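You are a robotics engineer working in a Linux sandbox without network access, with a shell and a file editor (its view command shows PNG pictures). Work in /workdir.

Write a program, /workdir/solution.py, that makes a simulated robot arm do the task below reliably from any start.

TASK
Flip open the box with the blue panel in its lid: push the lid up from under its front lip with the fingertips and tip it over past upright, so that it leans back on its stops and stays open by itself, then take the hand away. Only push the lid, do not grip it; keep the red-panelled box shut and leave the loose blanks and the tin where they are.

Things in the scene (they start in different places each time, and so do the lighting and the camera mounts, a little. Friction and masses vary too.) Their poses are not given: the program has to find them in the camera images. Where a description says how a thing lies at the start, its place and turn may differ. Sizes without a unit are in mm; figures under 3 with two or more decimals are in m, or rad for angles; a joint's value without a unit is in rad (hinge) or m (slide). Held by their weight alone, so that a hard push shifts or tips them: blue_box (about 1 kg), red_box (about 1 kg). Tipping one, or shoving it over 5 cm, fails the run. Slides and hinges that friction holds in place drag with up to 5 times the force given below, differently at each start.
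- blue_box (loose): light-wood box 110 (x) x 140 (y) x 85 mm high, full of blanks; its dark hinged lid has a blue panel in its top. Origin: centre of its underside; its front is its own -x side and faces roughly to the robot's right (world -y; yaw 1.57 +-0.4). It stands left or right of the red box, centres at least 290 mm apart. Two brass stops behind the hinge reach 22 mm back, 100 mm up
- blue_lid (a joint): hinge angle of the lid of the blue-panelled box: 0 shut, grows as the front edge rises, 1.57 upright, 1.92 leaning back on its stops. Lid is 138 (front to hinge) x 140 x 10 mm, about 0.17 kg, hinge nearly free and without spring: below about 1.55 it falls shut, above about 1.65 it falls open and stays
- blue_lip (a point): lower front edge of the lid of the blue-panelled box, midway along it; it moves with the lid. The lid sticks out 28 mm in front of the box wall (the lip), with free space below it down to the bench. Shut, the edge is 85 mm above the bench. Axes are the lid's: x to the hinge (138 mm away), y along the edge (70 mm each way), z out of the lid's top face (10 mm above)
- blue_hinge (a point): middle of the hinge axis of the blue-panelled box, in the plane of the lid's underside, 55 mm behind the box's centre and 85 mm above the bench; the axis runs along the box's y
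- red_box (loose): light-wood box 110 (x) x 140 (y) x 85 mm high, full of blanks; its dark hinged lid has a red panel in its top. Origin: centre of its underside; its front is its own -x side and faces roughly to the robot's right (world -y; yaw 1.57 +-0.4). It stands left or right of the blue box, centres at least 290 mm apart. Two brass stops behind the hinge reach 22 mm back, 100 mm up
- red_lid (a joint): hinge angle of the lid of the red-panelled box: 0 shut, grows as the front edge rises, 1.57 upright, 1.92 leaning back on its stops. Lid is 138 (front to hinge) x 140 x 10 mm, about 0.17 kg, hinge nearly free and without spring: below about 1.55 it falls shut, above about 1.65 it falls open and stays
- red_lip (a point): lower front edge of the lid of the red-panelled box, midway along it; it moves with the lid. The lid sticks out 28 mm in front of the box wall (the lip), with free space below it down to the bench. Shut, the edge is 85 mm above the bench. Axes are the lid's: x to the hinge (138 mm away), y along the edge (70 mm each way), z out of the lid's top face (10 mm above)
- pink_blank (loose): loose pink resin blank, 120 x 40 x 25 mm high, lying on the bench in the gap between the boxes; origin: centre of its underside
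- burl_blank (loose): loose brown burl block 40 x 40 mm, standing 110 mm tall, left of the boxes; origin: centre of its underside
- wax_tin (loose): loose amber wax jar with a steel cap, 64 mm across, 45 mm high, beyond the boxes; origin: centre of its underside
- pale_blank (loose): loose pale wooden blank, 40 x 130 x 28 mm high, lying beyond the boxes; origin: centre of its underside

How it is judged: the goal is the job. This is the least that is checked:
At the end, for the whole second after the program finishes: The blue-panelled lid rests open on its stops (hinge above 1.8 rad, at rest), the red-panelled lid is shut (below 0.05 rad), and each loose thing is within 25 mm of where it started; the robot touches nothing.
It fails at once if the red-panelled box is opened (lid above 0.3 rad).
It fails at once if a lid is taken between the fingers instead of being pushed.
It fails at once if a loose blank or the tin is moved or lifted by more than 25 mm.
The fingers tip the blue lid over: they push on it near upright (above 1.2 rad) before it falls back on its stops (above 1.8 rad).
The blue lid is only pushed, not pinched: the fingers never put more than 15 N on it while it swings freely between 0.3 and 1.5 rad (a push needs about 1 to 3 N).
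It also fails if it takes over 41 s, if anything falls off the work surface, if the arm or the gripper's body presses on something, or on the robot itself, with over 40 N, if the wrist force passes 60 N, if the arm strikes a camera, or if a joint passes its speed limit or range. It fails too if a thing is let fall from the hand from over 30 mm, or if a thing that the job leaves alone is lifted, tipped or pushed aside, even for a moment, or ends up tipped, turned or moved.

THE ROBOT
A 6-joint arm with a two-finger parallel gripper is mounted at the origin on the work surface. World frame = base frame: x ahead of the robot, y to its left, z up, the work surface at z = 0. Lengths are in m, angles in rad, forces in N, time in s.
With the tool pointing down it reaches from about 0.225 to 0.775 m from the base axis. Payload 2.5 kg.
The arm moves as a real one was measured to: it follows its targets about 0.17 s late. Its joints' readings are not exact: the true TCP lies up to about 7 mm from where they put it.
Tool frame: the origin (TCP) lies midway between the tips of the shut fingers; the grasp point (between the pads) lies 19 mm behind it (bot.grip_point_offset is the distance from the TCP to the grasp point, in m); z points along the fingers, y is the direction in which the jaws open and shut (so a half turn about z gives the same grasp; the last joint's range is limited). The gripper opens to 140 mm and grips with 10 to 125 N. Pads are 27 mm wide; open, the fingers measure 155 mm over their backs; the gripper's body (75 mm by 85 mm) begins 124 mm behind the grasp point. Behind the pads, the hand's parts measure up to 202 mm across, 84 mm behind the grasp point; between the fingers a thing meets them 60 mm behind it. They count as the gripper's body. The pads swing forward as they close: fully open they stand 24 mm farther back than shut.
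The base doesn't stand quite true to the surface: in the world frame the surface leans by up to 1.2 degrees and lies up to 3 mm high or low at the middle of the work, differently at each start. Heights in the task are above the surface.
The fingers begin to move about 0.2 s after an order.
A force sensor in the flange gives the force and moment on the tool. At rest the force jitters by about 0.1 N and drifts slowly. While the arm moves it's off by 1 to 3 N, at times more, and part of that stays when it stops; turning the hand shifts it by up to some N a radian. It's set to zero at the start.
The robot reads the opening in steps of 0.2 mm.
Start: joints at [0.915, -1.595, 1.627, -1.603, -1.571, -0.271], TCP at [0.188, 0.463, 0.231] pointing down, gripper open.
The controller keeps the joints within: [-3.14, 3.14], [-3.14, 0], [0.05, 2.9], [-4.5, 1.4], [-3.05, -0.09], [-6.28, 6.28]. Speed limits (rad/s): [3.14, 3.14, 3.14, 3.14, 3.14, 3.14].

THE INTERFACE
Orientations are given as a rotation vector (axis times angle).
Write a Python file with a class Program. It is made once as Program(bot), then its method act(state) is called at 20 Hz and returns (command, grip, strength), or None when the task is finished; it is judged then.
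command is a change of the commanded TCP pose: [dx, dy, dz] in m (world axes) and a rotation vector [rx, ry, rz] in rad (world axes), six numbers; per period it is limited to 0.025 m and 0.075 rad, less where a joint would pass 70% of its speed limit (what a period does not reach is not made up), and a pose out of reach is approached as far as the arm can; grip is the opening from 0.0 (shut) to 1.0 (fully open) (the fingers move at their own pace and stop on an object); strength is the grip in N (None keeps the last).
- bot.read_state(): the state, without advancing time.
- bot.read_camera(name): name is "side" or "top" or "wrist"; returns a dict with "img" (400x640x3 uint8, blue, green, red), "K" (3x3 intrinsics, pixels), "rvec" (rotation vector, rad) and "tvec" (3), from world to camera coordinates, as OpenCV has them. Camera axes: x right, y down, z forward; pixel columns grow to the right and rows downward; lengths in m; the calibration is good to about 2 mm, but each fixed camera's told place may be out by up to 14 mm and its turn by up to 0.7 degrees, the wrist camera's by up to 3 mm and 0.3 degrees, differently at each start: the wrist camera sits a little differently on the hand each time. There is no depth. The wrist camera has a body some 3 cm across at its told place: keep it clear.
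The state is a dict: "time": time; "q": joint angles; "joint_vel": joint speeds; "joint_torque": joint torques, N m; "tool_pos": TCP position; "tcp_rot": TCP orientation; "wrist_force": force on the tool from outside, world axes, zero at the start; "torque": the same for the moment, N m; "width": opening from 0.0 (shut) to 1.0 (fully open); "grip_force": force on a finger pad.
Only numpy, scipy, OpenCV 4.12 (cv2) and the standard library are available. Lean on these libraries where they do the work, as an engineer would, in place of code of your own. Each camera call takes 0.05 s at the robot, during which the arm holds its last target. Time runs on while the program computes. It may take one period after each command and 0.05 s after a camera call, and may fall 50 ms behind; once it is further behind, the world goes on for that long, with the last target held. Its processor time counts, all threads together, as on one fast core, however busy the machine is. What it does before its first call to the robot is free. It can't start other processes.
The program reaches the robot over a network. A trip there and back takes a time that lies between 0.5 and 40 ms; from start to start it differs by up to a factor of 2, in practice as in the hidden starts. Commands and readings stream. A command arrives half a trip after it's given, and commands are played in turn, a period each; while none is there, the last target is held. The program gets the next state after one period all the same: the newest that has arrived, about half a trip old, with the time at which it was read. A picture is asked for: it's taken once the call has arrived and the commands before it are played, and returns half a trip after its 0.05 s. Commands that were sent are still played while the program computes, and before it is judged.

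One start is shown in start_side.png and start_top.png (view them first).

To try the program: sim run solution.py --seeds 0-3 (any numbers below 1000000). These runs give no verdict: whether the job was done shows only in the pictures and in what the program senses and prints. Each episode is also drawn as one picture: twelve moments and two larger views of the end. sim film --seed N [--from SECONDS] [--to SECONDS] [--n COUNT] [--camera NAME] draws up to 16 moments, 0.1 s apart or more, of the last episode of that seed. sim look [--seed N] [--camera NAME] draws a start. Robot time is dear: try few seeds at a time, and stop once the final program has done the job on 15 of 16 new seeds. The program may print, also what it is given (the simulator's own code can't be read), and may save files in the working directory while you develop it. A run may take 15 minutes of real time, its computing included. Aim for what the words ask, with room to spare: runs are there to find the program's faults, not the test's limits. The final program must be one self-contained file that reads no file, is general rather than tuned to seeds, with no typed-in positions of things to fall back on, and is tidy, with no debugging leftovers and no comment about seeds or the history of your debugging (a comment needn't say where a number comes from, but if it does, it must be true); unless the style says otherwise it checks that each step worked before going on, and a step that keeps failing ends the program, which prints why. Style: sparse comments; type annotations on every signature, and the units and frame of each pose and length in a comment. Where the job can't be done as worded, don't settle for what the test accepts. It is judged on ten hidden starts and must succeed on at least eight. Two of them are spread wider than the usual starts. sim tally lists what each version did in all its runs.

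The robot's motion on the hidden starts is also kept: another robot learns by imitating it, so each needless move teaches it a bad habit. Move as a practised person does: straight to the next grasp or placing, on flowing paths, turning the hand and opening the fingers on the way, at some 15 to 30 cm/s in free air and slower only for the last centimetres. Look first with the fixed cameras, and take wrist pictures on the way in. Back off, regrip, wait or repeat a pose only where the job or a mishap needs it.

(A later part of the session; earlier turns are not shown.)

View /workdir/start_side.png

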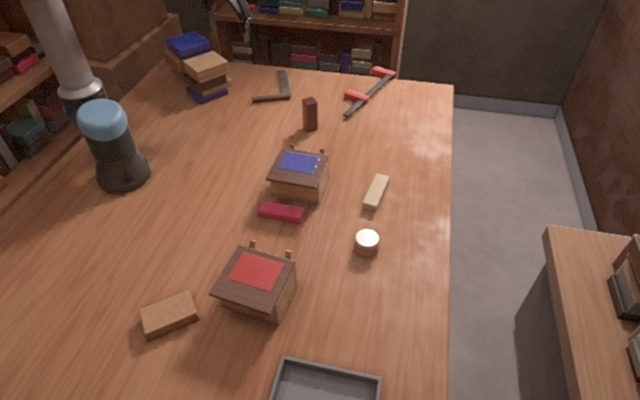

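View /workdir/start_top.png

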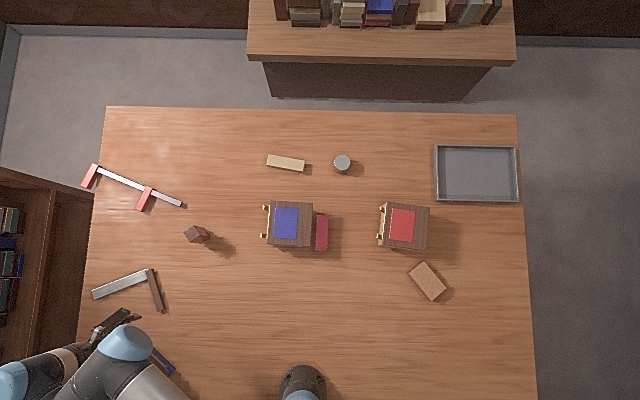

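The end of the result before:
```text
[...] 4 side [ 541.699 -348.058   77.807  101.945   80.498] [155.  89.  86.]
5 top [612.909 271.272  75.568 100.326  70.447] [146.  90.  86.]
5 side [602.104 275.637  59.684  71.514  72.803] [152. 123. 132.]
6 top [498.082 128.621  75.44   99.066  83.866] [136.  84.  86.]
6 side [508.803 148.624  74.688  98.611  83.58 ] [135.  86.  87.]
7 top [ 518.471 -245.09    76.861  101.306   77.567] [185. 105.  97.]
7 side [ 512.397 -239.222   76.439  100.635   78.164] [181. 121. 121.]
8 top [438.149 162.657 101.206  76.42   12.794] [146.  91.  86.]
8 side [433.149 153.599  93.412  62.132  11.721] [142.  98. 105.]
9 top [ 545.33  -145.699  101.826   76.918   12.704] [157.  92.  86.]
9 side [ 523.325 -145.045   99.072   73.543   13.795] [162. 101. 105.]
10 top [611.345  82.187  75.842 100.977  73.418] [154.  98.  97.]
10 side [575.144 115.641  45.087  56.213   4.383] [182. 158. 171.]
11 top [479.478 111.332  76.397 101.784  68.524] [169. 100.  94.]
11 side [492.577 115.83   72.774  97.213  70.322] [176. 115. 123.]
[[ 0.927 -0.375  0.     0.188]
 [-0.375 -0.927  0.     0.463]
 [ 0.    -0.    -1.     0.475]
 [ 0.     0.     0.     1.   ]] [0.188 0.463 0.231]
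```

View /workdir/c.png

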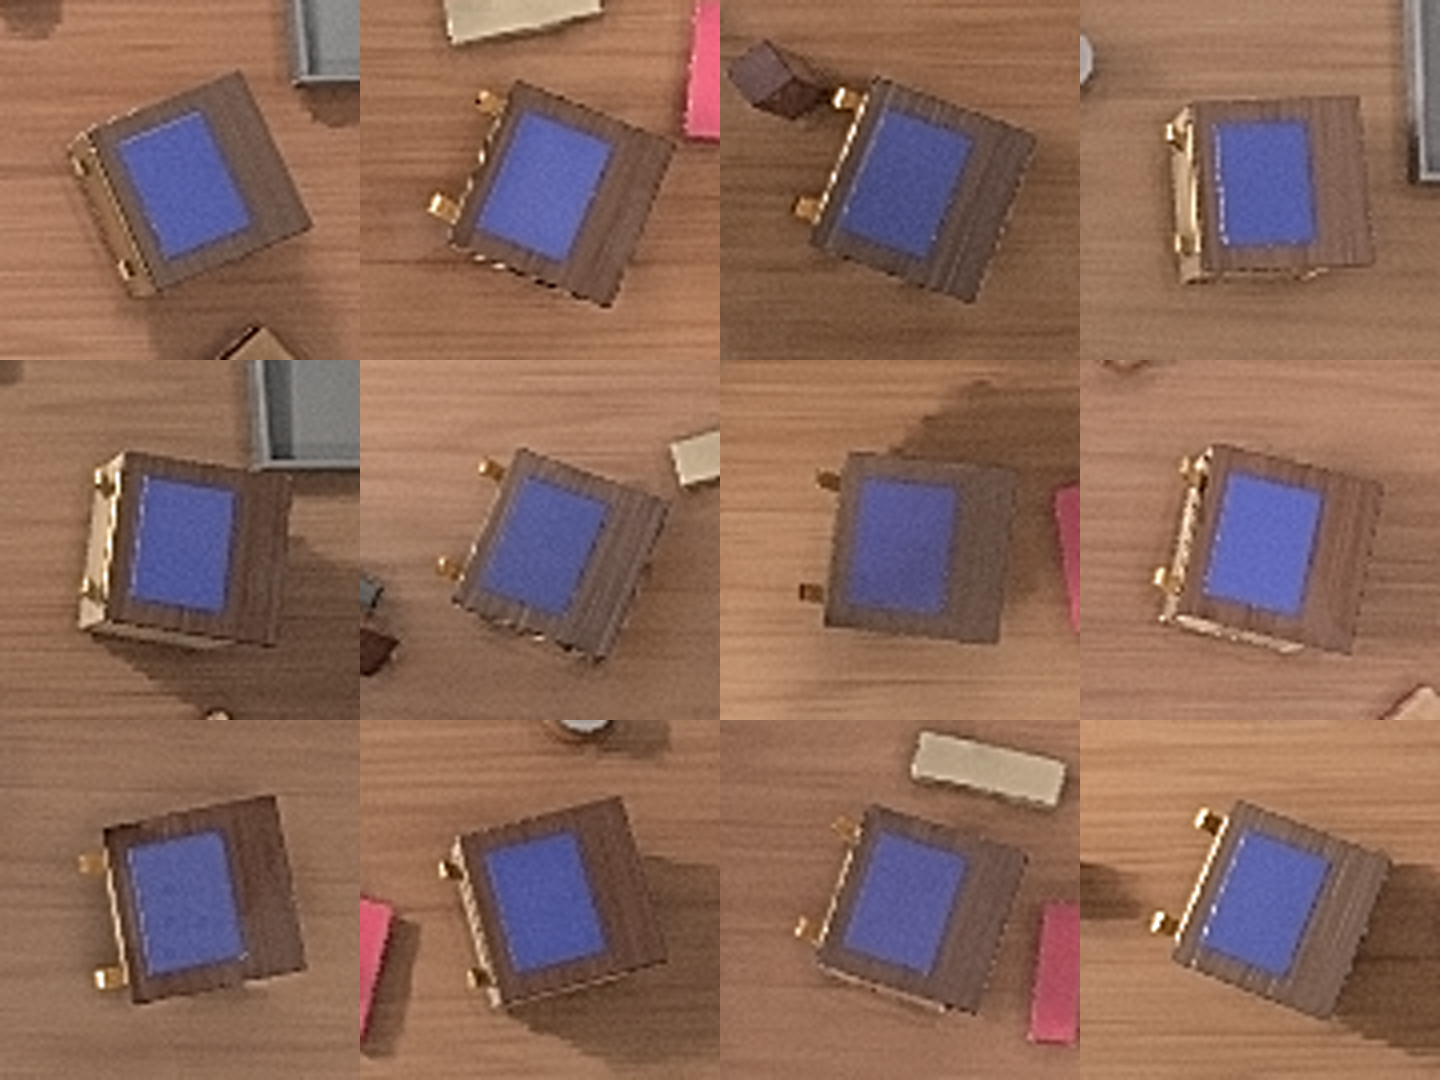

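```bash
cd /workdir; cat > k.py <<'E'
import numpy as np
from scipy.optimize import least_squares
from scipy.spatial.transform import Rotation as Ro
np.set_printoptions(precision=2,suppress=True,linewidth=150)
def fk(q):
    dd=[.1625,0,0,.1333,.0997,.0996+.244];a=[0,-.425,-.3922,0,0,0];al=[np.pi/2,0,0,np.pi/2,-np.pi/2,0]
    T=np.diag([-1.,-1,1,1])
    for t,d_,a_,l in zip(q,dd,a,al):
        c,s,ca,sa=np.cos(t),np.sin(t),np.cos(l),np.sin(l)
        T=T@np.array([[c,-s*ca,s*sa,a_*c],[s,c*ca,-c*sa,a_*s],[0,sa,ca,d_],[0,0,0,1]])
    return T[:3,3],T[:3,:3]@Ro.from_euler('z',-np.pi/2).as_matrix()
q0=np.array([0.915,-1.595,1.627,-1.603,-1.571,-0.271])
def ik(p,R):
    def r(q):
        a,b=fk(q);return np.r_[a-p,.3*Ro.from_matrix(b@R.T).as_rotvec()]
    s=least_squares(r,[np.arctan2(p[1],p[0])-.3,-1.2,1.5,-1.8,-1.5,-1.5]);return s.x,np.linalg.norm(s.fun)
if __name__=='__main__':
  print(fk(q0))
  for x,y in[(.61,-.35),(.65,-.38),(.43,-.35),(.61,.28),(.42,.28),(.42,0)]:
    for yaw in(1.1,1.57,2.04):
      for th in(35,45):
        t=np.radians(th);f=np.array([np.cos(yaw),np.sin(yaw),0]);u=np.array([0,0,1.])
        z=f*np.sin(t)-u*np.cos(t);xx=f*np.cos(t)+u*np.sin(t);R=np.c_[xx,np.cross(z,xx),z]
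        o=[]
        for d,h in((-.13,.17),(-.1,.05),(.07,.2)):
            q,e=ik(np.array([x,y,h])+f*d,R);o+=[q[2],e*1000]
        print(x,y,yaw,th,np.array(o),q)
E
python3 k.py
```

```text
(array([0.19, 0.46, 0.23]), array([[ 0.38,  0.93,  0.  ],
       [ 0.93, -0.38,  0.  ],
       [ 0.  ,  0.  , -1.  ]]))
0.61 -0.35 1.1 35 [0.74 0.   1.07 0.   1.07 0.  ] [-0.88 -1.02  1.07 -1.34 -1.02 -2.06]
0.61 -0.35 1.1 45 [0.61 0.   0.96 0.   1.05 0.  ] [-0.94 -0.97  1.05 -1.22 -0.89 -2.2 ]
0.61 -0.35 1.57 35 [-0.   44.49  0.    3.35  0.71  0.  ] [-0.84 -0.83  0.71 -0.96 -1.18 -2.5 ]
0.61 -0.35 1.57 45 [ 0.   67.94  0.   28.13  0.51  0.  ] [-0.88 -0.69  0.51 -0.74 -1.1  -2.61]
0.61 -0.35 2.04 35 [  0.   102.28   0.    57.37   0.27   0.  ] [-0.77 -0.61  0.27 -0.64 -1.38 -2.87]
0.61 -0.35 2.04 45 [  0.   135.4   -0.    91.12   0.    21.8 ] [-0.8  -0.44  0.   -0.41 -1.34 -2.92]
0.65 -0.38 1.1 35 [0.36 0.   0.82 0.   0.83 0.  ] [-0.87 -0.88  0.83 -1.26 -1.01 -2.04]
0.65 -0.38 1.1 45 [-0.    3.04  0.68  0.    0.81  0.  ] [-0.92 -0.83  0.81 -1.14 -0.88 -2.17]
0.65 -0.38 1.57 35 [ 0.   74.11  0.   34.48  0.24  0.  ] [-0.83 -0.58  0.24 -0.76 -1.17 -2.49]
0.65 -0.38 1.57 45 [-0.   97.62 -0.   59.25 -0.   12.87] [-0.87 -0.43 -0.   -0.52 -1.08 -2.59]
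0.65 -0.38 2.04 35 [  0.   132.8    0.    89.28   0.    27.3 ] [-0.78 -0.47  0.   -0.58 -1.36 -2.86]
0.65 -0.38 2.04 45 [ -0.   166.42   0.   123.47  -0.    55.69] [-0.81 -0.44 -0.   -0.49 -1.31 -2.9 ]
0.43 -0.35 1.1 35 [1.14 0.   1.42 0.   1.48 0.  ] [-1.12 -1.34  1.48 -1.31 -1.1  -2.32]
0.43 -0.35 1.1 45 [1.02 0.   1.31 0.   1.44 0.  ] [-1.18 -1.26  1.44 -1.17 -1.   -2.45]
0.43 -0.35 1.57 35 [0.56 0.   1.   0.   1.27 0.  ] [-1.05 -1.21  1.27 -1.09 -1.28 -2.7 ]
0.43 -0.35 1.57 45 [0.   3.23 0.77 0.   1.16 0.  ] [-1.08 -1.09  1.16 -0.92 -1.23 -2.78]
0.43 -0.35 2.04 35 [ 0.   20.7   0.64  0.    1.14  0.  ] [-0.96 -1.12  1.14 -0.98 -1.49 -3.02]
0.43 -0.35 2.04 45 [ 0.   53.52 -0.    4.21  0.97  0.  ] [-0.97 -0.97  0.97 -0.79 -1.48 -3.05]
0.61 0.28 1.1 35 [2.   0.   2.15 0.   1.67 0.  ] [ 0.06 -1.34  1.67 -2.24 -1.05 -0.95]
0.61 0.28 1.1 45 [2.1  0.   2.24 0.   1.83 0.  ] [-0.01 -1.36  1.83 -2.45 -0.88 -0.96]
0.61 0.28 1.57 35 [1.54 0.   1.73 0.   1.48 0.  ] [ 0.03 -1.25  1.48 -1.82 -0.96 -1.53]
0.61 0.28 1.57 45 [1.56 0.   1.74 0.   1.57 0.  ] [-0.04 -1.26  1.57 -1.84 -0.79 -1.63]
0.61 0.28 2.04 35 [0.92 0.   1.21 0.   1.2  0.  ] [ 0.05 -1.11  1.2  -1.38 -1.02 -2.07]
0.61 0.28 2.04 45 [0.82 0.   1.11 0.   1.19 0.  ] [-0.01 -1.06  1.19 -1.26 -0.89 -2.21]
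0.42 0.28 1.1 35 [2.33 0.   2.59 0.   2.12 0.  ] [ 0.09 -1.78  2.12 -2.27 -1.06 -0.92]
0.42 0.28 1.1 45 [2.39 0.   2.66 0.   2.27 0.  ] [-0.02 -1.82  2.27 -2.43 -0.88 -0.97]
0.42 0.28 1.57 35 [2.01 0.   2.24 0.   1.96 0.  ] [ 0.05 -1.69  1.96 -1.88 -0.96 -1.51]
0.42 0.28 1.57 45 [2.02 0.   2.24 0.   2.05 0.  ] [-0.06 -1.7   2.05 -1.86 -0.79 -1.66]
0.42 0.28 2.04 35 [1.61 0.   1.85 0.   1.76 0.  ] [ 0.07 -1.55  1.76 -1.51 -1.01 -2.05]
0.42 0.28 2.04 45 [1.56 0.   1.79 0.   1.77 0.  ] [-0.02 -1.51  1.77 -1.4  -0.89 -2.21]
0.42 0 1.1 35 [2.02 0.   2.28 0.   2.07 0.  ] [-0.66 -1.88  2.07 -1.63 -0.97 -1.8 ]
0.42 0 1.1 45 [2.01 0.   2.26 0.   2.12 0.  ] [-0.79 -1.87  2.12 -1.52 -0.83 -2.  ]
0.42 0 1.57 35 [1.68 0.   1.94 0.   1.88 0.  ] [-0.6  -1.72  1.88 -1.36 -1.08 -2.27]
0.42 0 1.57 45 [1.62 0.   1.87 0.   1.88 0.  ] [-0.69 -1.65  1.88 -1.24 -0.99 -2.43]
0.42 0 2.04 35 [1.34 0.   1.63 0.   1.72 0.  ] [-0.51 -1.58  1.72 -1.19 -1.24 -2.64]
0.42 0 2.04 45 [1.22 0.   1.5  0.   1.67 0.  ] [-0.56 -1.47  1.67 -1.06 -1.2  -2.74]
```

```bash
cd /workdir; cat > solution.py <<'E'
"""Flip the blue-panelled lid open with the shut fingertips, in one sweep.

Lengths are in m, angles in rad, forces in N, time in s. Frames:
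  world  the robot's base frame.
  box    origin at the centre of the blue box's underside, x towards the hinge, z up.
  tool   origin at the TCP, z along the fingers, x towards the wrist camera.
Paths are those of the "nail": the edge of the shut fingertips that faces the lid.
"""
from collections.abc import Generator
from dataclasses import dataclass
from typing import Any

import cv2
import numpy as np
from scipy.interpolate import BPoly
from scipy.ndimage import gaussian_filter1d, map_coordinates
from scipy.optimize import least_squares
from scipy.spatial.transform import Rotation

Action = tuple[np.ndarray, float, float]  # TCP step (world, m and rad), opening, grip (N)
Steps = Generator[Action, None, Any]

PERIOD = 0.05  # s
MAX_STEP, MAX_TURN = 0.022, 0.07  # m and rad per period
SHUT, STRENGTH = 0.0, 10.0  # opening; N
ATTEMPTS = 3
FORCE_LIMIT = 12.0  # N; the lid needs 1 to 3

# The box (box frame, m).
LIP_X, HINGE_X, LID_Z = -0.083, 0.055, 0.085
PANEL_Z = 0.096
PANEL_SIZE = np.array([0.076, 0.100])
PANEL = np.c_[np.array([[-1, -1], [1, -1], [1, 1], [-1, 1]]) * PANEL_SIZE / 2, [PANEL_Z] * 4]

# The hand and the arm (m, rad).
NAIL = np.array([0.0135, 0.0, 0.0])  # tool frame
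PITCH = np.radians(45)  # of the fingers from the vertical, towards the hinge
MAX_LEAN = np.radians(40)  # of the hand sideways, along the lip
SHOULDER_Z, UPPER_ARM, FOREARM = 0.1625, 0.425, 0.3922
WRIST_OFFSET, WRIST_LINK, WRIST_TO_TCP = 0.1333, 0.0997, 0.3436
ELBOW_RANGE = (0.7, 2.5)  # rad; neither stretched nor folded

# The nail's path (box frame, m, rad).
HOVER = np.array([LIP_X - 0.035, 0.0, 0.140])
UNDER_LIP = 0.014
PUSH_RADIUS = 0.118  # from the hinge
PUSH_ANGLE = 1.82
AWAY = np.array([LIP_X + 0.02, 0.0, 0.26])
FAST, SWING, SLOW = 0.28, 0.16, 0.07  # m/s


class Failure(Exception):
    """A step cannot be completed."""


@dataclass
class Pose:
    """A frame in the world: its origin (m) and its rotation."""

    pos: np.ndarray
    rot: Rotation

    def to_world(self, points: np.ndarray) -> np.ndarray:
        return self.rot.apply(points) + self.pos

    def to_local(self, points: np.ndarray) -> np.ndarray:
        return self.rot.apply(points - self.pos, inverse=True)

    def towards(self, other: "Pose", share: float) -> "Pose":
        turn = (other.rot * self.rot.inv()).as_rotvec()
        return Pose(self.pos + share * (other.pos - self.pos),
                    Rotation.from_rotvec(share * turn) * self.rot)


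class View:
    """One calibrated picture."""

    def __init__(self, shot: dict[str, Any]) -> None:
        self.img = shot["img"].astype(np.float32)
        self.blue = self.img[..., 0] - (self.img[..., 1] + self.img[..., 2]) / 2
        self.k = np.asarray(shot["K"], float)
        self.rot = Rotation.from_rotvec(np.ravel(shot["rvec"])).as_matrix()
        self.eye = -self.rot.T @ np.ravel(shot["tvec"])  # world, m

    def project(self, points: np.ndarray) -> np.ndarray:
        """World points (m) to pixels."""
        rays = (points - self.eye) @ self.rot.T @ self.k.T
        return rays[:, :2] / rays[:, 2:]

    def on_plane(self, pixels: np.ndarray, height: float) -> np.ndarray:
        """Pixels to world points (m) at the given world height (m)."""
        rays = np.c_[pixels, np.ones(len(pixels))] @ np.linalg.inv(self.k).T @ self.rot
        return self.eye + rays * (height - self.eye[2]) / rays[:, 2:]

    def blueness(self, pixels: np.ndarray) -> np.ndarray:
        return map_coordinates(self.blue, [pixels[..., 1], pixels[..., 0]], order=1, mode="nearest")


def find_box(view: View, near: Pose | None = None) -> Pose | None:
    """The box (world) under the blue patch that best matches the shut lid's panel."""
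    best, best_error = None, 0.3
    smooth = cv2.blur(view.blue, (3, 3))
    for level in (28, 14, 5):  # glare can wash the panel out
        mask = (smooth > level).astype(np.uint8)
        for contour in cv2.findContours(mask, cv2.RETR_EXTERNAL, cv2.CHAIN_APPROX_SIMPLE)[0]:
            if len(contour) < 4 or cv2.contourArea(contour) < 150:
                continue
            outline = view.on_plane(contour[:, 0], PANEL_Z)[:, :2].astype(np.float32)
            centre, size, angle = cv2.minAreaRect(outline)
            if near is not None and np.linalg.norm(centre - near.pos[:2]) > 0.08:
                continue
            if not (centre[0] > 0.25 and np.hypot(*centre) < 0.95):  # outside the work space
                continue
            error = np.abs(np.sort(size) / PANEL_SIZE - 1).sum()
            error += 0.5 * abs(1 - cv2.contourArea(outline) / np.prod(size))
            if error < best_error:
                # The short side runs to the hinge, which is on the world's +y side.
                yaw = np.radians(angle + 90 * (size[0] > size[1])) % np.pi
                best, best_error = Pose(np.r_[centre, 0.0], Rotation.from_euler("z", yaw)), error
    return best


def side_normals(corners: np.ndarray) -> np.ndarray:
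    """Outward unit normals of the sides of a quadrilateral in the picture."""
    sides = np.roll(corners, -1, axis=0) - corners
    normals = sides[:, ::-1] * [1, -1] / np.linalg.norm(sides, axis=1, keepdims=True)
    return normals * np.sign(normals[0] @ (corners[0] - corners.mean(axis=0)))


def panel_edges(view: View, box: Pose) -> np.ndarray:
    """Pixels (side, sample, 2) at which the blue ends, near the panel's expected outline."""
    corners = view.project(box.to_world(PANEL))
    normals = side_normals(corners)[:, None]
    along = np.linspace(0.12, 0.88, 14)[:, None]
    points = corners[:, None] + along * (np.roll(corners, -1, axis=0) - corners)[:, None]
    offsets = np.arange(-7.0, 7.1, 0.5)  # pixels
    profiles = view.blueness(points[:, :, None] + offsets[:, None] * normals[:, :, None])
    drop = -gaussian_filter1d(profiles, 2.0, order=1, mode="nearest")
    weights = np.maximum(drop - 0.5 * drop.max(axis=2, keepdims=True), 1e-9)
    return points + (weights @ offsets / weights.sum(axis=2))[..., None] * normals


def refine_box(view: View, guess: Pose) -> Pose | None:
    """Fit the box's pose (world), height included, to the panel's edges; None if they disagree."""
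    def pose(x: np.ndarray) -> Pose:
        return Pose(guess.pos + x[:3], Rotation.from_rotvec(x[3:]) * guess.rot)

    def residuals(x: np.ndarray, edges: np.ndarray) -> np.ndarray:
        corners = view.project(pose(x).to_world(PANEL))
        gaps = np.einsum("sij,sj->si", edges - corners[:, None], side_normals(corners))
        return np.r_[gaps.ravel(), x[2] / 0.02, x[3:5] / 0.008]  # the bench is nearly level

    x = np.zeros(6)
    for _ in range(2):
        fit = least_squares(residuals, x, args=(panel_edges(view, pose(x)),), loss="soft_l1",
                            f_scale=0.5, x_scale=0.01, ftol=1e-3, max_nfev=8)
        x = fit.x
    agreeing = (np.abs(fit.fun[:-3]).reshape(4, -1) < 1.5).mean(axis=1)
    return pose(x) if agreeing.min() >= 0.5 and abs(x[2]) < 0.03 else None


def elbow_angle(tcp: np.ndarray, fingers: np.ndarray) -> float:
    """Joint 3 (rad; 0 is stretched) for a TCP (world, m) and a finger direction (world)."""
    wrist = tcp - WRIST_TO_TCP * fingers
    pan = np.arctan2(wrist[1], wrist[0]) - np.arcsin(min(1.0, WRIST_OFFSET / np.hypot(*wrist[:2])))
    axis = np.array([-np.sin(pan), np.cos(pan), 0.0])
    link = np.cross(axis, fingers)
    forearm_end = wrist + WRIST_LINK * link / np.linalg.norm(link) - WRIST_OFFSET * axis
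    span = np.linalg.norm(forearm_end - [0.0, 0.0, SHOULDER_Z])
    cosine = (span**2 - UPPER_ARM**2 - FOREARM**2) / (2 * UPPER_ARM * FOREARM)
    return float(np.arccos(np.clip(cosine, -1.0, 1.0)))


def hand_rotation(box: Pose) -> Rotation:
    """The tool's rotation (box frame), leaning sideways no more than the arm's reach asks."""
    def leaning(lean: float) -> Rotation:
        return Rotation.from_euler("YX", [-PITCH, np.pi + lean])

    def strain(lean: float) -> float:
        rot = box.rot * leaning(lean)
        tcps = box.to_world(np.array([HOVER, AWAY, [LIP_X, 0.0, 0.06]])) - rot.apply(NAIL)
        elbows = [elbow_angle(tcp, rot.apply([0.0, 0.0, 1.0])) for tcp in tcps]
        excess = max(0.0, ELBOW_RANGE[0] - min(elbows), max(elbows) - ELBOW_RANGE[1])
        return 10 * excess + abs(lean)

    return leaning(min(np.linspace(-MAX_LEAN, MAX_LEAN, 21), key=strain))


def sweep(start: np.ndarray) -> np.ndarray:
    """Nail positions (box frame, m), one a period: over the box, under the lip, over, away."""
    distance = np.linalg.norm(HOVER - start)
    level = start + (HOVER - start) * [0.5, 0.5, 0.0]
    crest = HOVER + [-0.005, 0.0, min(0.10, 0.4 * distance)]
    curve = BPoly(np.array([start, level, crest, HOVER])[:, None], [0, 1])
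    points = list(curve(np.linspace(0, 1, 40)))
    speeds = list(np.interp(np.linalg.norm(points - HOVER, axis=1), [0, 0.10], [0.13, FAST]))

    for depth, height, speed in ((-0.030, 0.095, 0.12), (-0.020, 0.072, 0.10), (-0.004, 0.059, SLOW),
                                 (UNDER_LIP - 0.003, 0.059, SLOW), (UNDER_LIP, 0.066, SLOW)):
        points.append(np.array([LIP_X + depth, 0.0, height]))
        speeds.append(speed)

    # The lip first rides on the fingers' side; once the lid is steeper, the nail carries it.
    for angle in np.linspace(-0.05, PUSH_ANGLE, 30):
        radius = np.interp(angle, [0.0, PITCH], [HINGE_X - LIP_X - UNDER_LIP, PUSH_RADIUS])
        points.append(np.array([HINGE_X - radius * np.cos(angle), 0.0, LID_Z + radius * np.sin(angle)]))
        speeds.append(np.interp(angle, [0.0, 0.4, 1.3, 1.7], [SLOW, SWING, SWING, SLOW]))

    for share in np.linspace(0.05, 1, 12):
        points.append(points[74] + share * (AWAY - points[74]))
        speeds.append(np.interp(share, [0.0, 0.3], [SLOW, 0.22]))

    lengths = np.linalg.norm(np.diff(points, axis=0), axis=1)
    times = np.r_[0.0, np.cumsum(lengths / np.convolve(speeds, [0.5, 0.5], "valid"))]
    ticks = np.arange(-4 * PERIOD, times[-1] + 5 * PERIOD, PERIOD)
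    path = np.stack([np.interp(ticks, times, axis) for axis in np.transpose(points)], axis=1)
    return gaussian_filter1d(path, 2.0, axis=0, mode="nearest")


class Program:
    def __init__(self, bot: Any) -> None:
        self.bot = bot
        self.state: dict[str, Any] = {}
        self.steps = self.run()

    def act(self, state: dict[str, Any]) -> Action | None:
        self.state = state
        try:
            return next(self.steps, None)
        except Failure as failure:
            print(f"Giving up: {failure}")
            return None

    def look(self, camera: str) -> View:
        return View(self.bot.read_camera(camera))

    def step(self, nail: np.ndarray, rot: Rotation) -> Action:
        """One period's command towards a nail position (world, m) and tool rotation (world)."""
        shift = nail - rot.apply(NAIL) - self.target.pos
        turn = (rot * self.target.rot.inv()).as_rotvec()
        shift *= MAX_STEP / max(MAX_STEP, np.linalg.norm(shift))
        turn *= MAX_TURN / max(MAX_TURN, np.linalg.norm(turn))
        self.target = Pose(self.target.pos + shift, Rotation.from_rotvec(turn) * self.target.rot)
        return np.r_[shift, turn], SHUT, STRENGTH

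    def run(self) -> Steps:
        self.target = Pose(np.array(self.state["tool_pos"]), Rotation.from_rotvec(self.state["tcp_rot"]))
        yield
E
cat > dev1.py <<'E'
import sys,pickle,time
sys.path.insert(0,'/workdir')
exec(open('/workdir/solution.py').read())
Base=Program
class Program(Base):
    def run(self):
        self.target = Pose(np.array(self.state["tool_pos"]), Rotation.from_rotvec(self.state["tcp_rot"]))
        box=find_box(self.look('top')); hand=box.rot*hand_rotation(box)
        path=sweep(box.to_local(self.target.to_world(NAIL)))
        n=np.argmin(np.linalg.norm(path-HOVER,axis=1))
        a=Pose(np.zeros(3),self.target.rot);b=Pose(np.zeros(3),hand)
        log=[];shots=[]
        for i in range(n+1):
            u=min(1,i/(n-4));u=u*u*(3-2*u)
            yield self.step(box.to_world(path[i]),a.towards(b,u).rot)
            log.append((self.state,self.target.pos))
        shots.append(self.bot.read_camera('wrist'))
        for p in (HOVER,HOVER+[0,.09,.0],HOVER+[0.02,-.09,.0],HOVER+[0.01,0,-.02]):
            p0=self.target.to_world(NAIL);p1=box.to_world(p)
            for u in np.linspace(0,1,14): 
                yield self.step(p0+(p1-p0)*u,hand);log.append((self.state,self.target.pos))
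            for _ in range(10): 
                yield self.step(p1,hand);log.append((self.state,self.target.pos))
            shots.append(self.bot.read_camera('wrist'))
            print(self.state['tool_pos']-self.target.pos,self.state['q'],elbow_angle(self.target.pos,hand.apply([0,0,1])))
        pickle.dump((box.pos,box.rot.as_rotvec(),shots,log),open(f'/workdir/d/m{time.time_ns()}.pkl','wb'))
E
cat > t.py <<'E'
from solution import *
import pickle,glob,time,k
D=[pickle.load(open(f,'rb')) for f in sorted(glob.glob('d/g*.pkl'))]
for d in D:
    t=time.process_time();b=find_box(View(d['top']));t1=time.process_time();h=hand_rotation(b);t2=time.process_time();s=find_box(View(d['side']))
    R=(b.rot*h);q,e=k.ik(b.to_world(HOVER)-R.apply(NAIL),R.as_matrix())
    print(b.pos*1000,b.rot.as_rotvec()[2].round(2),s and s.pos*1000,np.degrees(np.arcsin(h.apply([0,0,1.])[1])).round(),q,round(elbow_angle(b.to_world(HOVER)-R.apply(NAIL),R.apply([0,0,1.])),2),round(t1-t,3),round(t2-t1,3))
print(h.as_matrix())
E
python3 t.py
```

```text
[ 517.09 -294.      0.  ] 1.93 [ 529.65 -320.23    0.  ] -36.0 [-1.15 -0.69  0.79 -0.91 -0.9  -3.09] 0.79 0.01 0.003
[537.44  57.96   0.  ] 1.17 [519.23  61.43   0.  ] -0.0 [-0.9  -1.51  1.96 -1.57 -0.9  -2.23] 1.96 0.003 0.003
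[457.34 242.86   0.  ] 1.25 [454.73 248.07   0.  ] -0.0 [-0.69 -1.86  2.29 -1.65 -0.85 -2.07] 2.29 0.002 0.003
[ 603.36 -301.55    0.  ] 1.63 [ 609.33 -295.14    0.  ] -24.0 [-1.1  -0.67  0.72 -1.03 -0.89 -2.77] 0.72 0.003 0.003
[ 540.12 -342.53    0.  ] 1.38 [ 542.26 -348.79    0.  ] -12.0 [-1.21 -0.74  0.81 -1.03 -1.   -2.69] 0.81 0.003 0.003
[612.72 271.02   0.  ] 1.23 [607.81 272.59   0.  ] -0.0 [-0.43 -1.47  2.02 -2.03 -0.79 -1.7 ] 2.02 0.002 0.003
[498.04 128.67   0.  ] 1.46 [509.19 147.06   0.  ] -0.0 [-0.74 -1.44  1.86 -1.45 -0.96 -2.38] 1.86 0.003 0.003
[ 518.61 -244.88    0.  ] 1.35 [ 512.94 -239.91    0.  ] -0.0 [-1.13 -0.88  1.03 -1.05 -1.12 -2.63] 1.03 0.003 0.003
[437.97 162.47   0.  ] 1.79 [434.56 152.78   0.  ] -0.0 [-0.61 -1.34  1.72 -1.31 -1.07 -2.57] 1.72 0.003 0.003
[ 545.25 -145.7     0.  ] 1.79 [ 524.04 -147.34    0.  ] -4.0 [-0.87 -0.75  0.79 -0.91 -1.17 -2.78] 0.79 0.003 0.003
[611.14  82.1    0.  ] 1.28 [601.65 108.87   0.  ] -0.0 [-0.73 -1.31  1.73 -1.59 -0.88 -2.16] 1.73 0.002 0.003
[479.32 111.21   0.  ] 1.21 [492.34 114.69   0.  ] -0.0 [-0.92 -1.68  2.11 -1.52 -0.93 -2.29] 2.11 0.003 0.003
[[ 0.71 -0.    0.71]
 [-0.   -1.   -0.  ]
 [ 0.71  0.   -0.71]]
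```

```bash
cd /workdir; sim run dev1.py --seeds 0-1; python3 -c "
import pickle,glob,cv2,numpy as np
D=[pickle.load(open(f,'rb')) for f in sorted(glob.glob('d/m*.pkl'))]
cv2.imwrite('w.png',np.vstack([np.hstack([d[2][j]['img'] for j in (0,2,4)]) for d in D]))
"
```

View /workdir/w.png

```text
seed 0: ran (9.12 s)
  peaks (forces smoothed over 0.04 s; joint_speed as a share of its limit): {'wrist_N': 1.98, 'joint_speed': 0.45}
  printed:
    [8.31440615e-07 1.06891875e-05 8.52516900e-06] [-0.903876 -1.51524   1.96404  -1.567872 -0.9042   -2.236128] 1.9633217938651057
    [ 9.55572474e-05 -4.21406897e-05  1.75275236e-05] [-1.018068 -1.735632  2.151456 -1.459872 -0.9579   -2.361756] 2.150963115994969
    [-1.75681757e-04  5.20010493e-05 -7.37580611e-06] [-0.791952 -1.320528  1.755768 -1.638924 -0.859572 -2.10312 ] 1.7545191306584071
    [ 8.13093242e-05 -2.86732168e-05  3.74800816e-05] [-0.884928 -1.496412  2.004648 -1.640904 -0.896028 -2.214264] 2.0041267342796445
seed 1: ran (10.31 s)
  peaks (forces smoothed over 0.04 s; joint_speed as a share of its limit): {'wrist_N': 2.07, 'joint_speed': 0.52}
  printed:
    [ 1.74844910e-06 -1.49821136e-06  7.04629664e-06] [-1.153776 -0.689652  0.785916 -0.911652 -0.904032 -3.091944] 0.7857948099966716
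    [ 7.56783645e-05  3.13790725e-06 -3.91724932e-06] [-1.268664 -0.7266    0.842808 -0.872772 -0.985272 -3.19218 ] 0.8428605831938206
    [-1.38314135e-04 -4.82367601e-05 -9.03180762e-06] [-1.038372 -0.684924  0.79152  -0.995904 -0.828024 -2.977956] 0.791094396826632
    [7.29662899e-05 5.80838736e-06 2.23983220e-05] [-1.153008 -0.712536  0.879468 -0.982788 -0.903432 -3.091176] 0.8793940134366116
seed 0 drawn, picture: /workdir/pics/film_16_0.png
seed 1 drawn, picture: /workdir/pics/film_16_1.png
2 run
```

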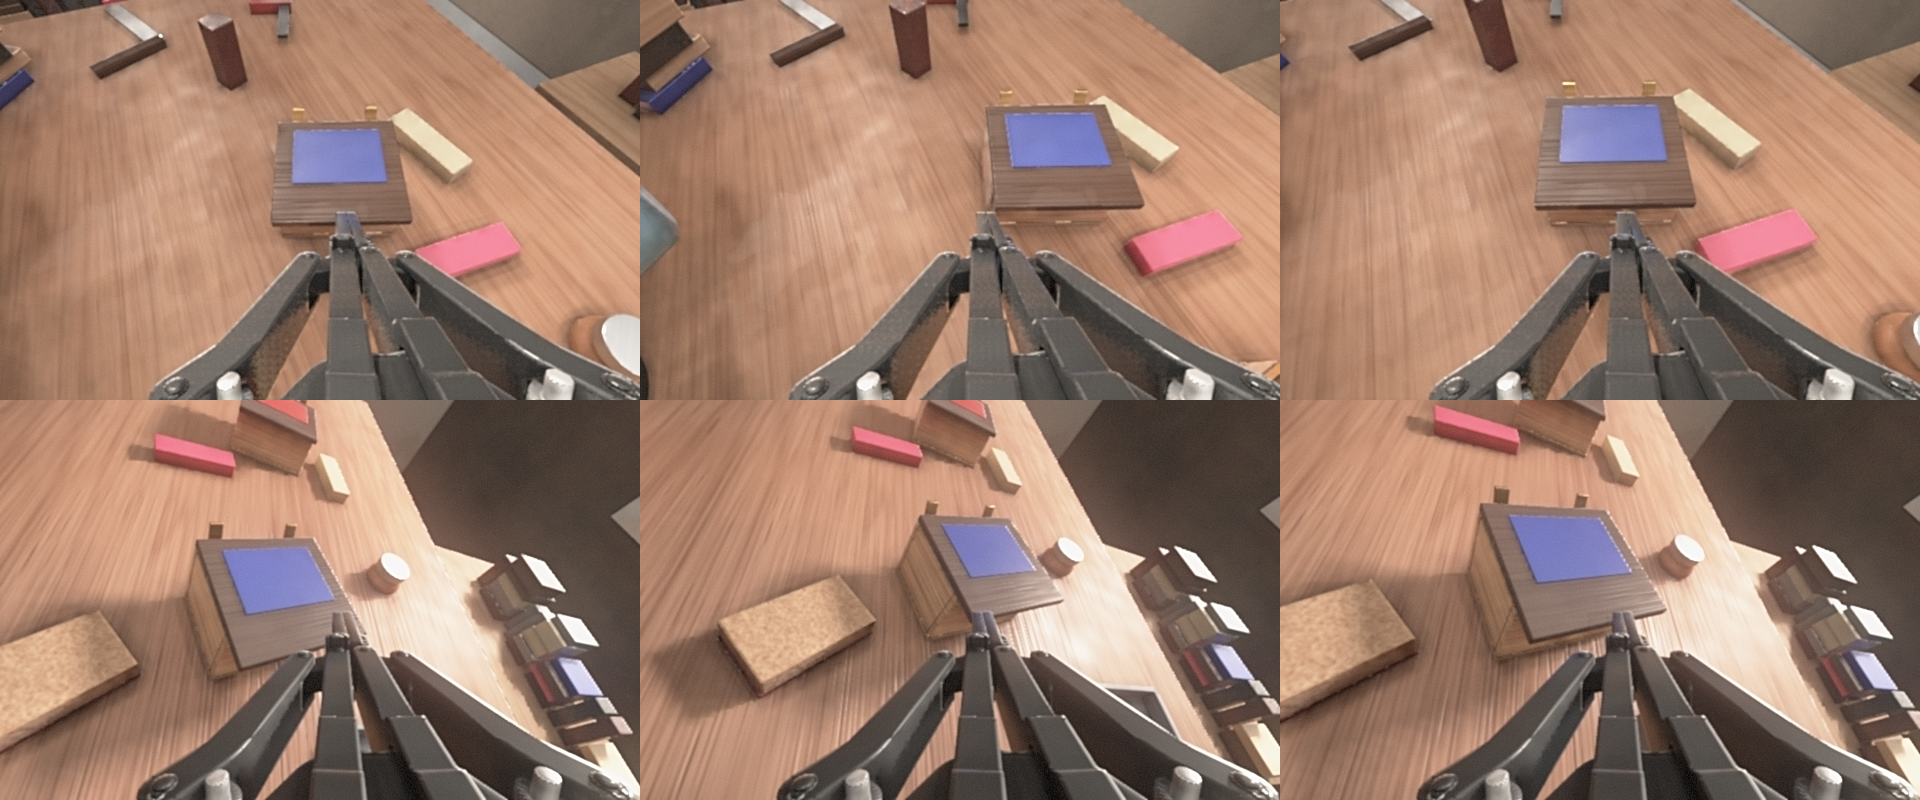

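```bash
cd /workdir; cat > c.py <<'E'
from solution import *
import solution as S
import pickle,glob,time
np.set_printoptions(precision=1,suppress=True,linewidth=150)
D=[pickle.load(open(f,'rb')) for f in sorted(glob.glob('d/m*.pkl'))]
rows=[]
for p,r,shots,log in D:
    top=Pose(p,Rotation.from_rotvec(r));print('top',p*1000,np.degrees(r))
    V=[View(s) for s in shots];B=[]
    for v in V:
        t=time.process_time();g=find_box(v,top);b=refine_box(v,g);B.append(b);print(g.pos*1000,b.pos*1000,np.degrees(b.rot.as_euler('xyz')),b.to_world(np.array([LIP_X,0,LID_Z]))*1000,round(time.process_time()-t,3))
    E=[panel_edges(v,b) for v,b in zip(V,B)]
    def res(x):
        P=Pose(x[:3],Rotation.from_rotvec(x[3:6]));C=PANEL*[x[6],x[7],1];o=[]
        for v,e in list(zip(V,E))[1:]:
            c=v.project(P.to_world(C));o+=list(np.einsum("sij,sj->si", e - c[:, None], side_normals(c)).ravel())
        return o
    f=least_squares(res,np.r_[B[1].pos,B[1].rot.as_rotvec(),1,1],loss='soft_l1',f_scale=.5);print('joint',f.x[:3]*1000,np.degrees(Rotation.from_rotvec(f.x[3:6]).as_euler('xyz')),f.x[6:]*PANEL_SIZE*1000,np.std(f.fun))
    row=[]
    for j in (0,4):
        v,b=V[j],B[j];im=cv2.resize(shots[j]['img'],None,fx=4,fy=4,interpolation=cv2.INTER_CUBIC)
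        L=np.array([[LIP_X,-.07,.095],[LIP_X,.07,.095],[.055,.07,.095],[.055,-.07,.095],[LIP_X,-.07,.085],[LIP_X,.07,.085]])
        R=cv2.Rodrigues(np.array(shots[j]['rvec']))[0]
        for q in v.project(b.to_world(np.r_[L,PANEL])): cv2.circle(im,tuple(((q+.5)*4).astype(int)),3,(0,255,0),-1)
        row.append(im[300:1100,750:1750])
    rows.append(np.hstack(row))
    st,tp=log[-1];Rt=Rotation.from_rotvec(st['tcp_rot']);print('nail px',V[4].project(np.array([st['tool_pos']+Rt.apply(NAIL)])))
    print([round(s['width'],2) for s,_ in log[:45]])
cv2.imwrite('c.png',np.vstack(rows))
E
python3 c.py
```

View /workdir/c.png

```text
top [537.4  58.    0. ] [ 0.   0.  67.2]
[528.7  57.6   0. ] [526.2  53.2   5.9] [-0.1  0.1 68.4] [495.7 -23.8  91. ] 0.015
[528.8  58.    0. ] [526.2  53.1   5.7] [-0.   0.1 68.5] [495.7 -23.9  90.9] 0.01
[529.7  57.8   0. ] [525.6  53.6   5.6] [-0.1  0.2 68.4] [495.  -23.2  90.9] 0.008
[527.8  58.4   0. ] [526.3  51.6   7.5] [ 0.1  0.  68.6] [496.1 -25.7  92.6] 0.009
[529.1  58.3   0. ] [526.4  53.3   5.6] [-0.1  0.1 68.4] [495.8 -23.6  90.8] 0.009
joint [526.3  54.8   4.2] [ 0.3  0.  68.6] [ 76.4 100.9] 0.2148145413137095
nail px [[345.9 210.2]]
[1.0, 1.0, 1.0, 1.0, 0.93, 0.84, 0.75, 0.66, 0.57, 0.48, 0.39, 0.31, 0.22, 0.13, 0.04, 0.0, 0.0, 0.0, 0.0, 0.0, 0.0, 0.0, 0.0, 0.0, 0.0, 0.0, 0.0, 0.0, 0.0, 0.0, 0.0, 0.0, 0.0, 0.0, 0.0, 0.0, 0.0, 0.0, 0.0, 0.0, 0.0, 0.0, 0.0, 0.0, 0.0]
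top [ 517.1 -294.     0. ] [  0.    0.  110.7]
[ 525.2 -313.1    0. ] [ 525.4 -314.1    0.5] [  0.1   0.4 110.7] [ 554.6 -391.2   86. ] 0.008
[ 525.  -312.8    0. ] [ 525.1 -314.1    0.5] [  0.2   0.4 110.6] [ 554.3 -391.1   86.1] 0.008
[ 524.6 -312.8    0. ] [ 525.8 -312.1   -1.1] [  0.2   0.2 110.6] [ 555.2 -389.4   84.2] 0.009
[ 525.3 -312.9    0. ] [ 525.4 -316.1    2.3] [  0.3   0.9 110.7] [ 554.7 -392.4   88.5] 0.009
[ 525.1 -312.6    0. ] [ 525.2 -313.9    0.5] [  0.2   0.4 110.6] [ 554.4 -390.9   86.1] 0.008
joint [ 524.1 -314.2    0. ] [  1.1   0.5 111. ] [ 76.1 101.6] 0.11251118559927997
nail px [[345.9 210.2]]
[1.0, 1.0, 1.0, 1.0, 0.93, 0.84, 0.75, 0.66, 0.57, 0.48, 0.39, 0.31, 0.22, 0.13, 0.04, 0.0, 0.0, 0.0, 0.0, 0.0, 0.0, 0.0, 0.0, 0.0, 0.0, 0.0, 0.0, 0.0, 0.0, 0.0, 0.0, 0.0, 0.0, 0.0, 0.0, 0.0, 0.0, 0.0, 0.0, 0.0, 0.0, 0.0, 0.0, 0.0, 0.0]
```

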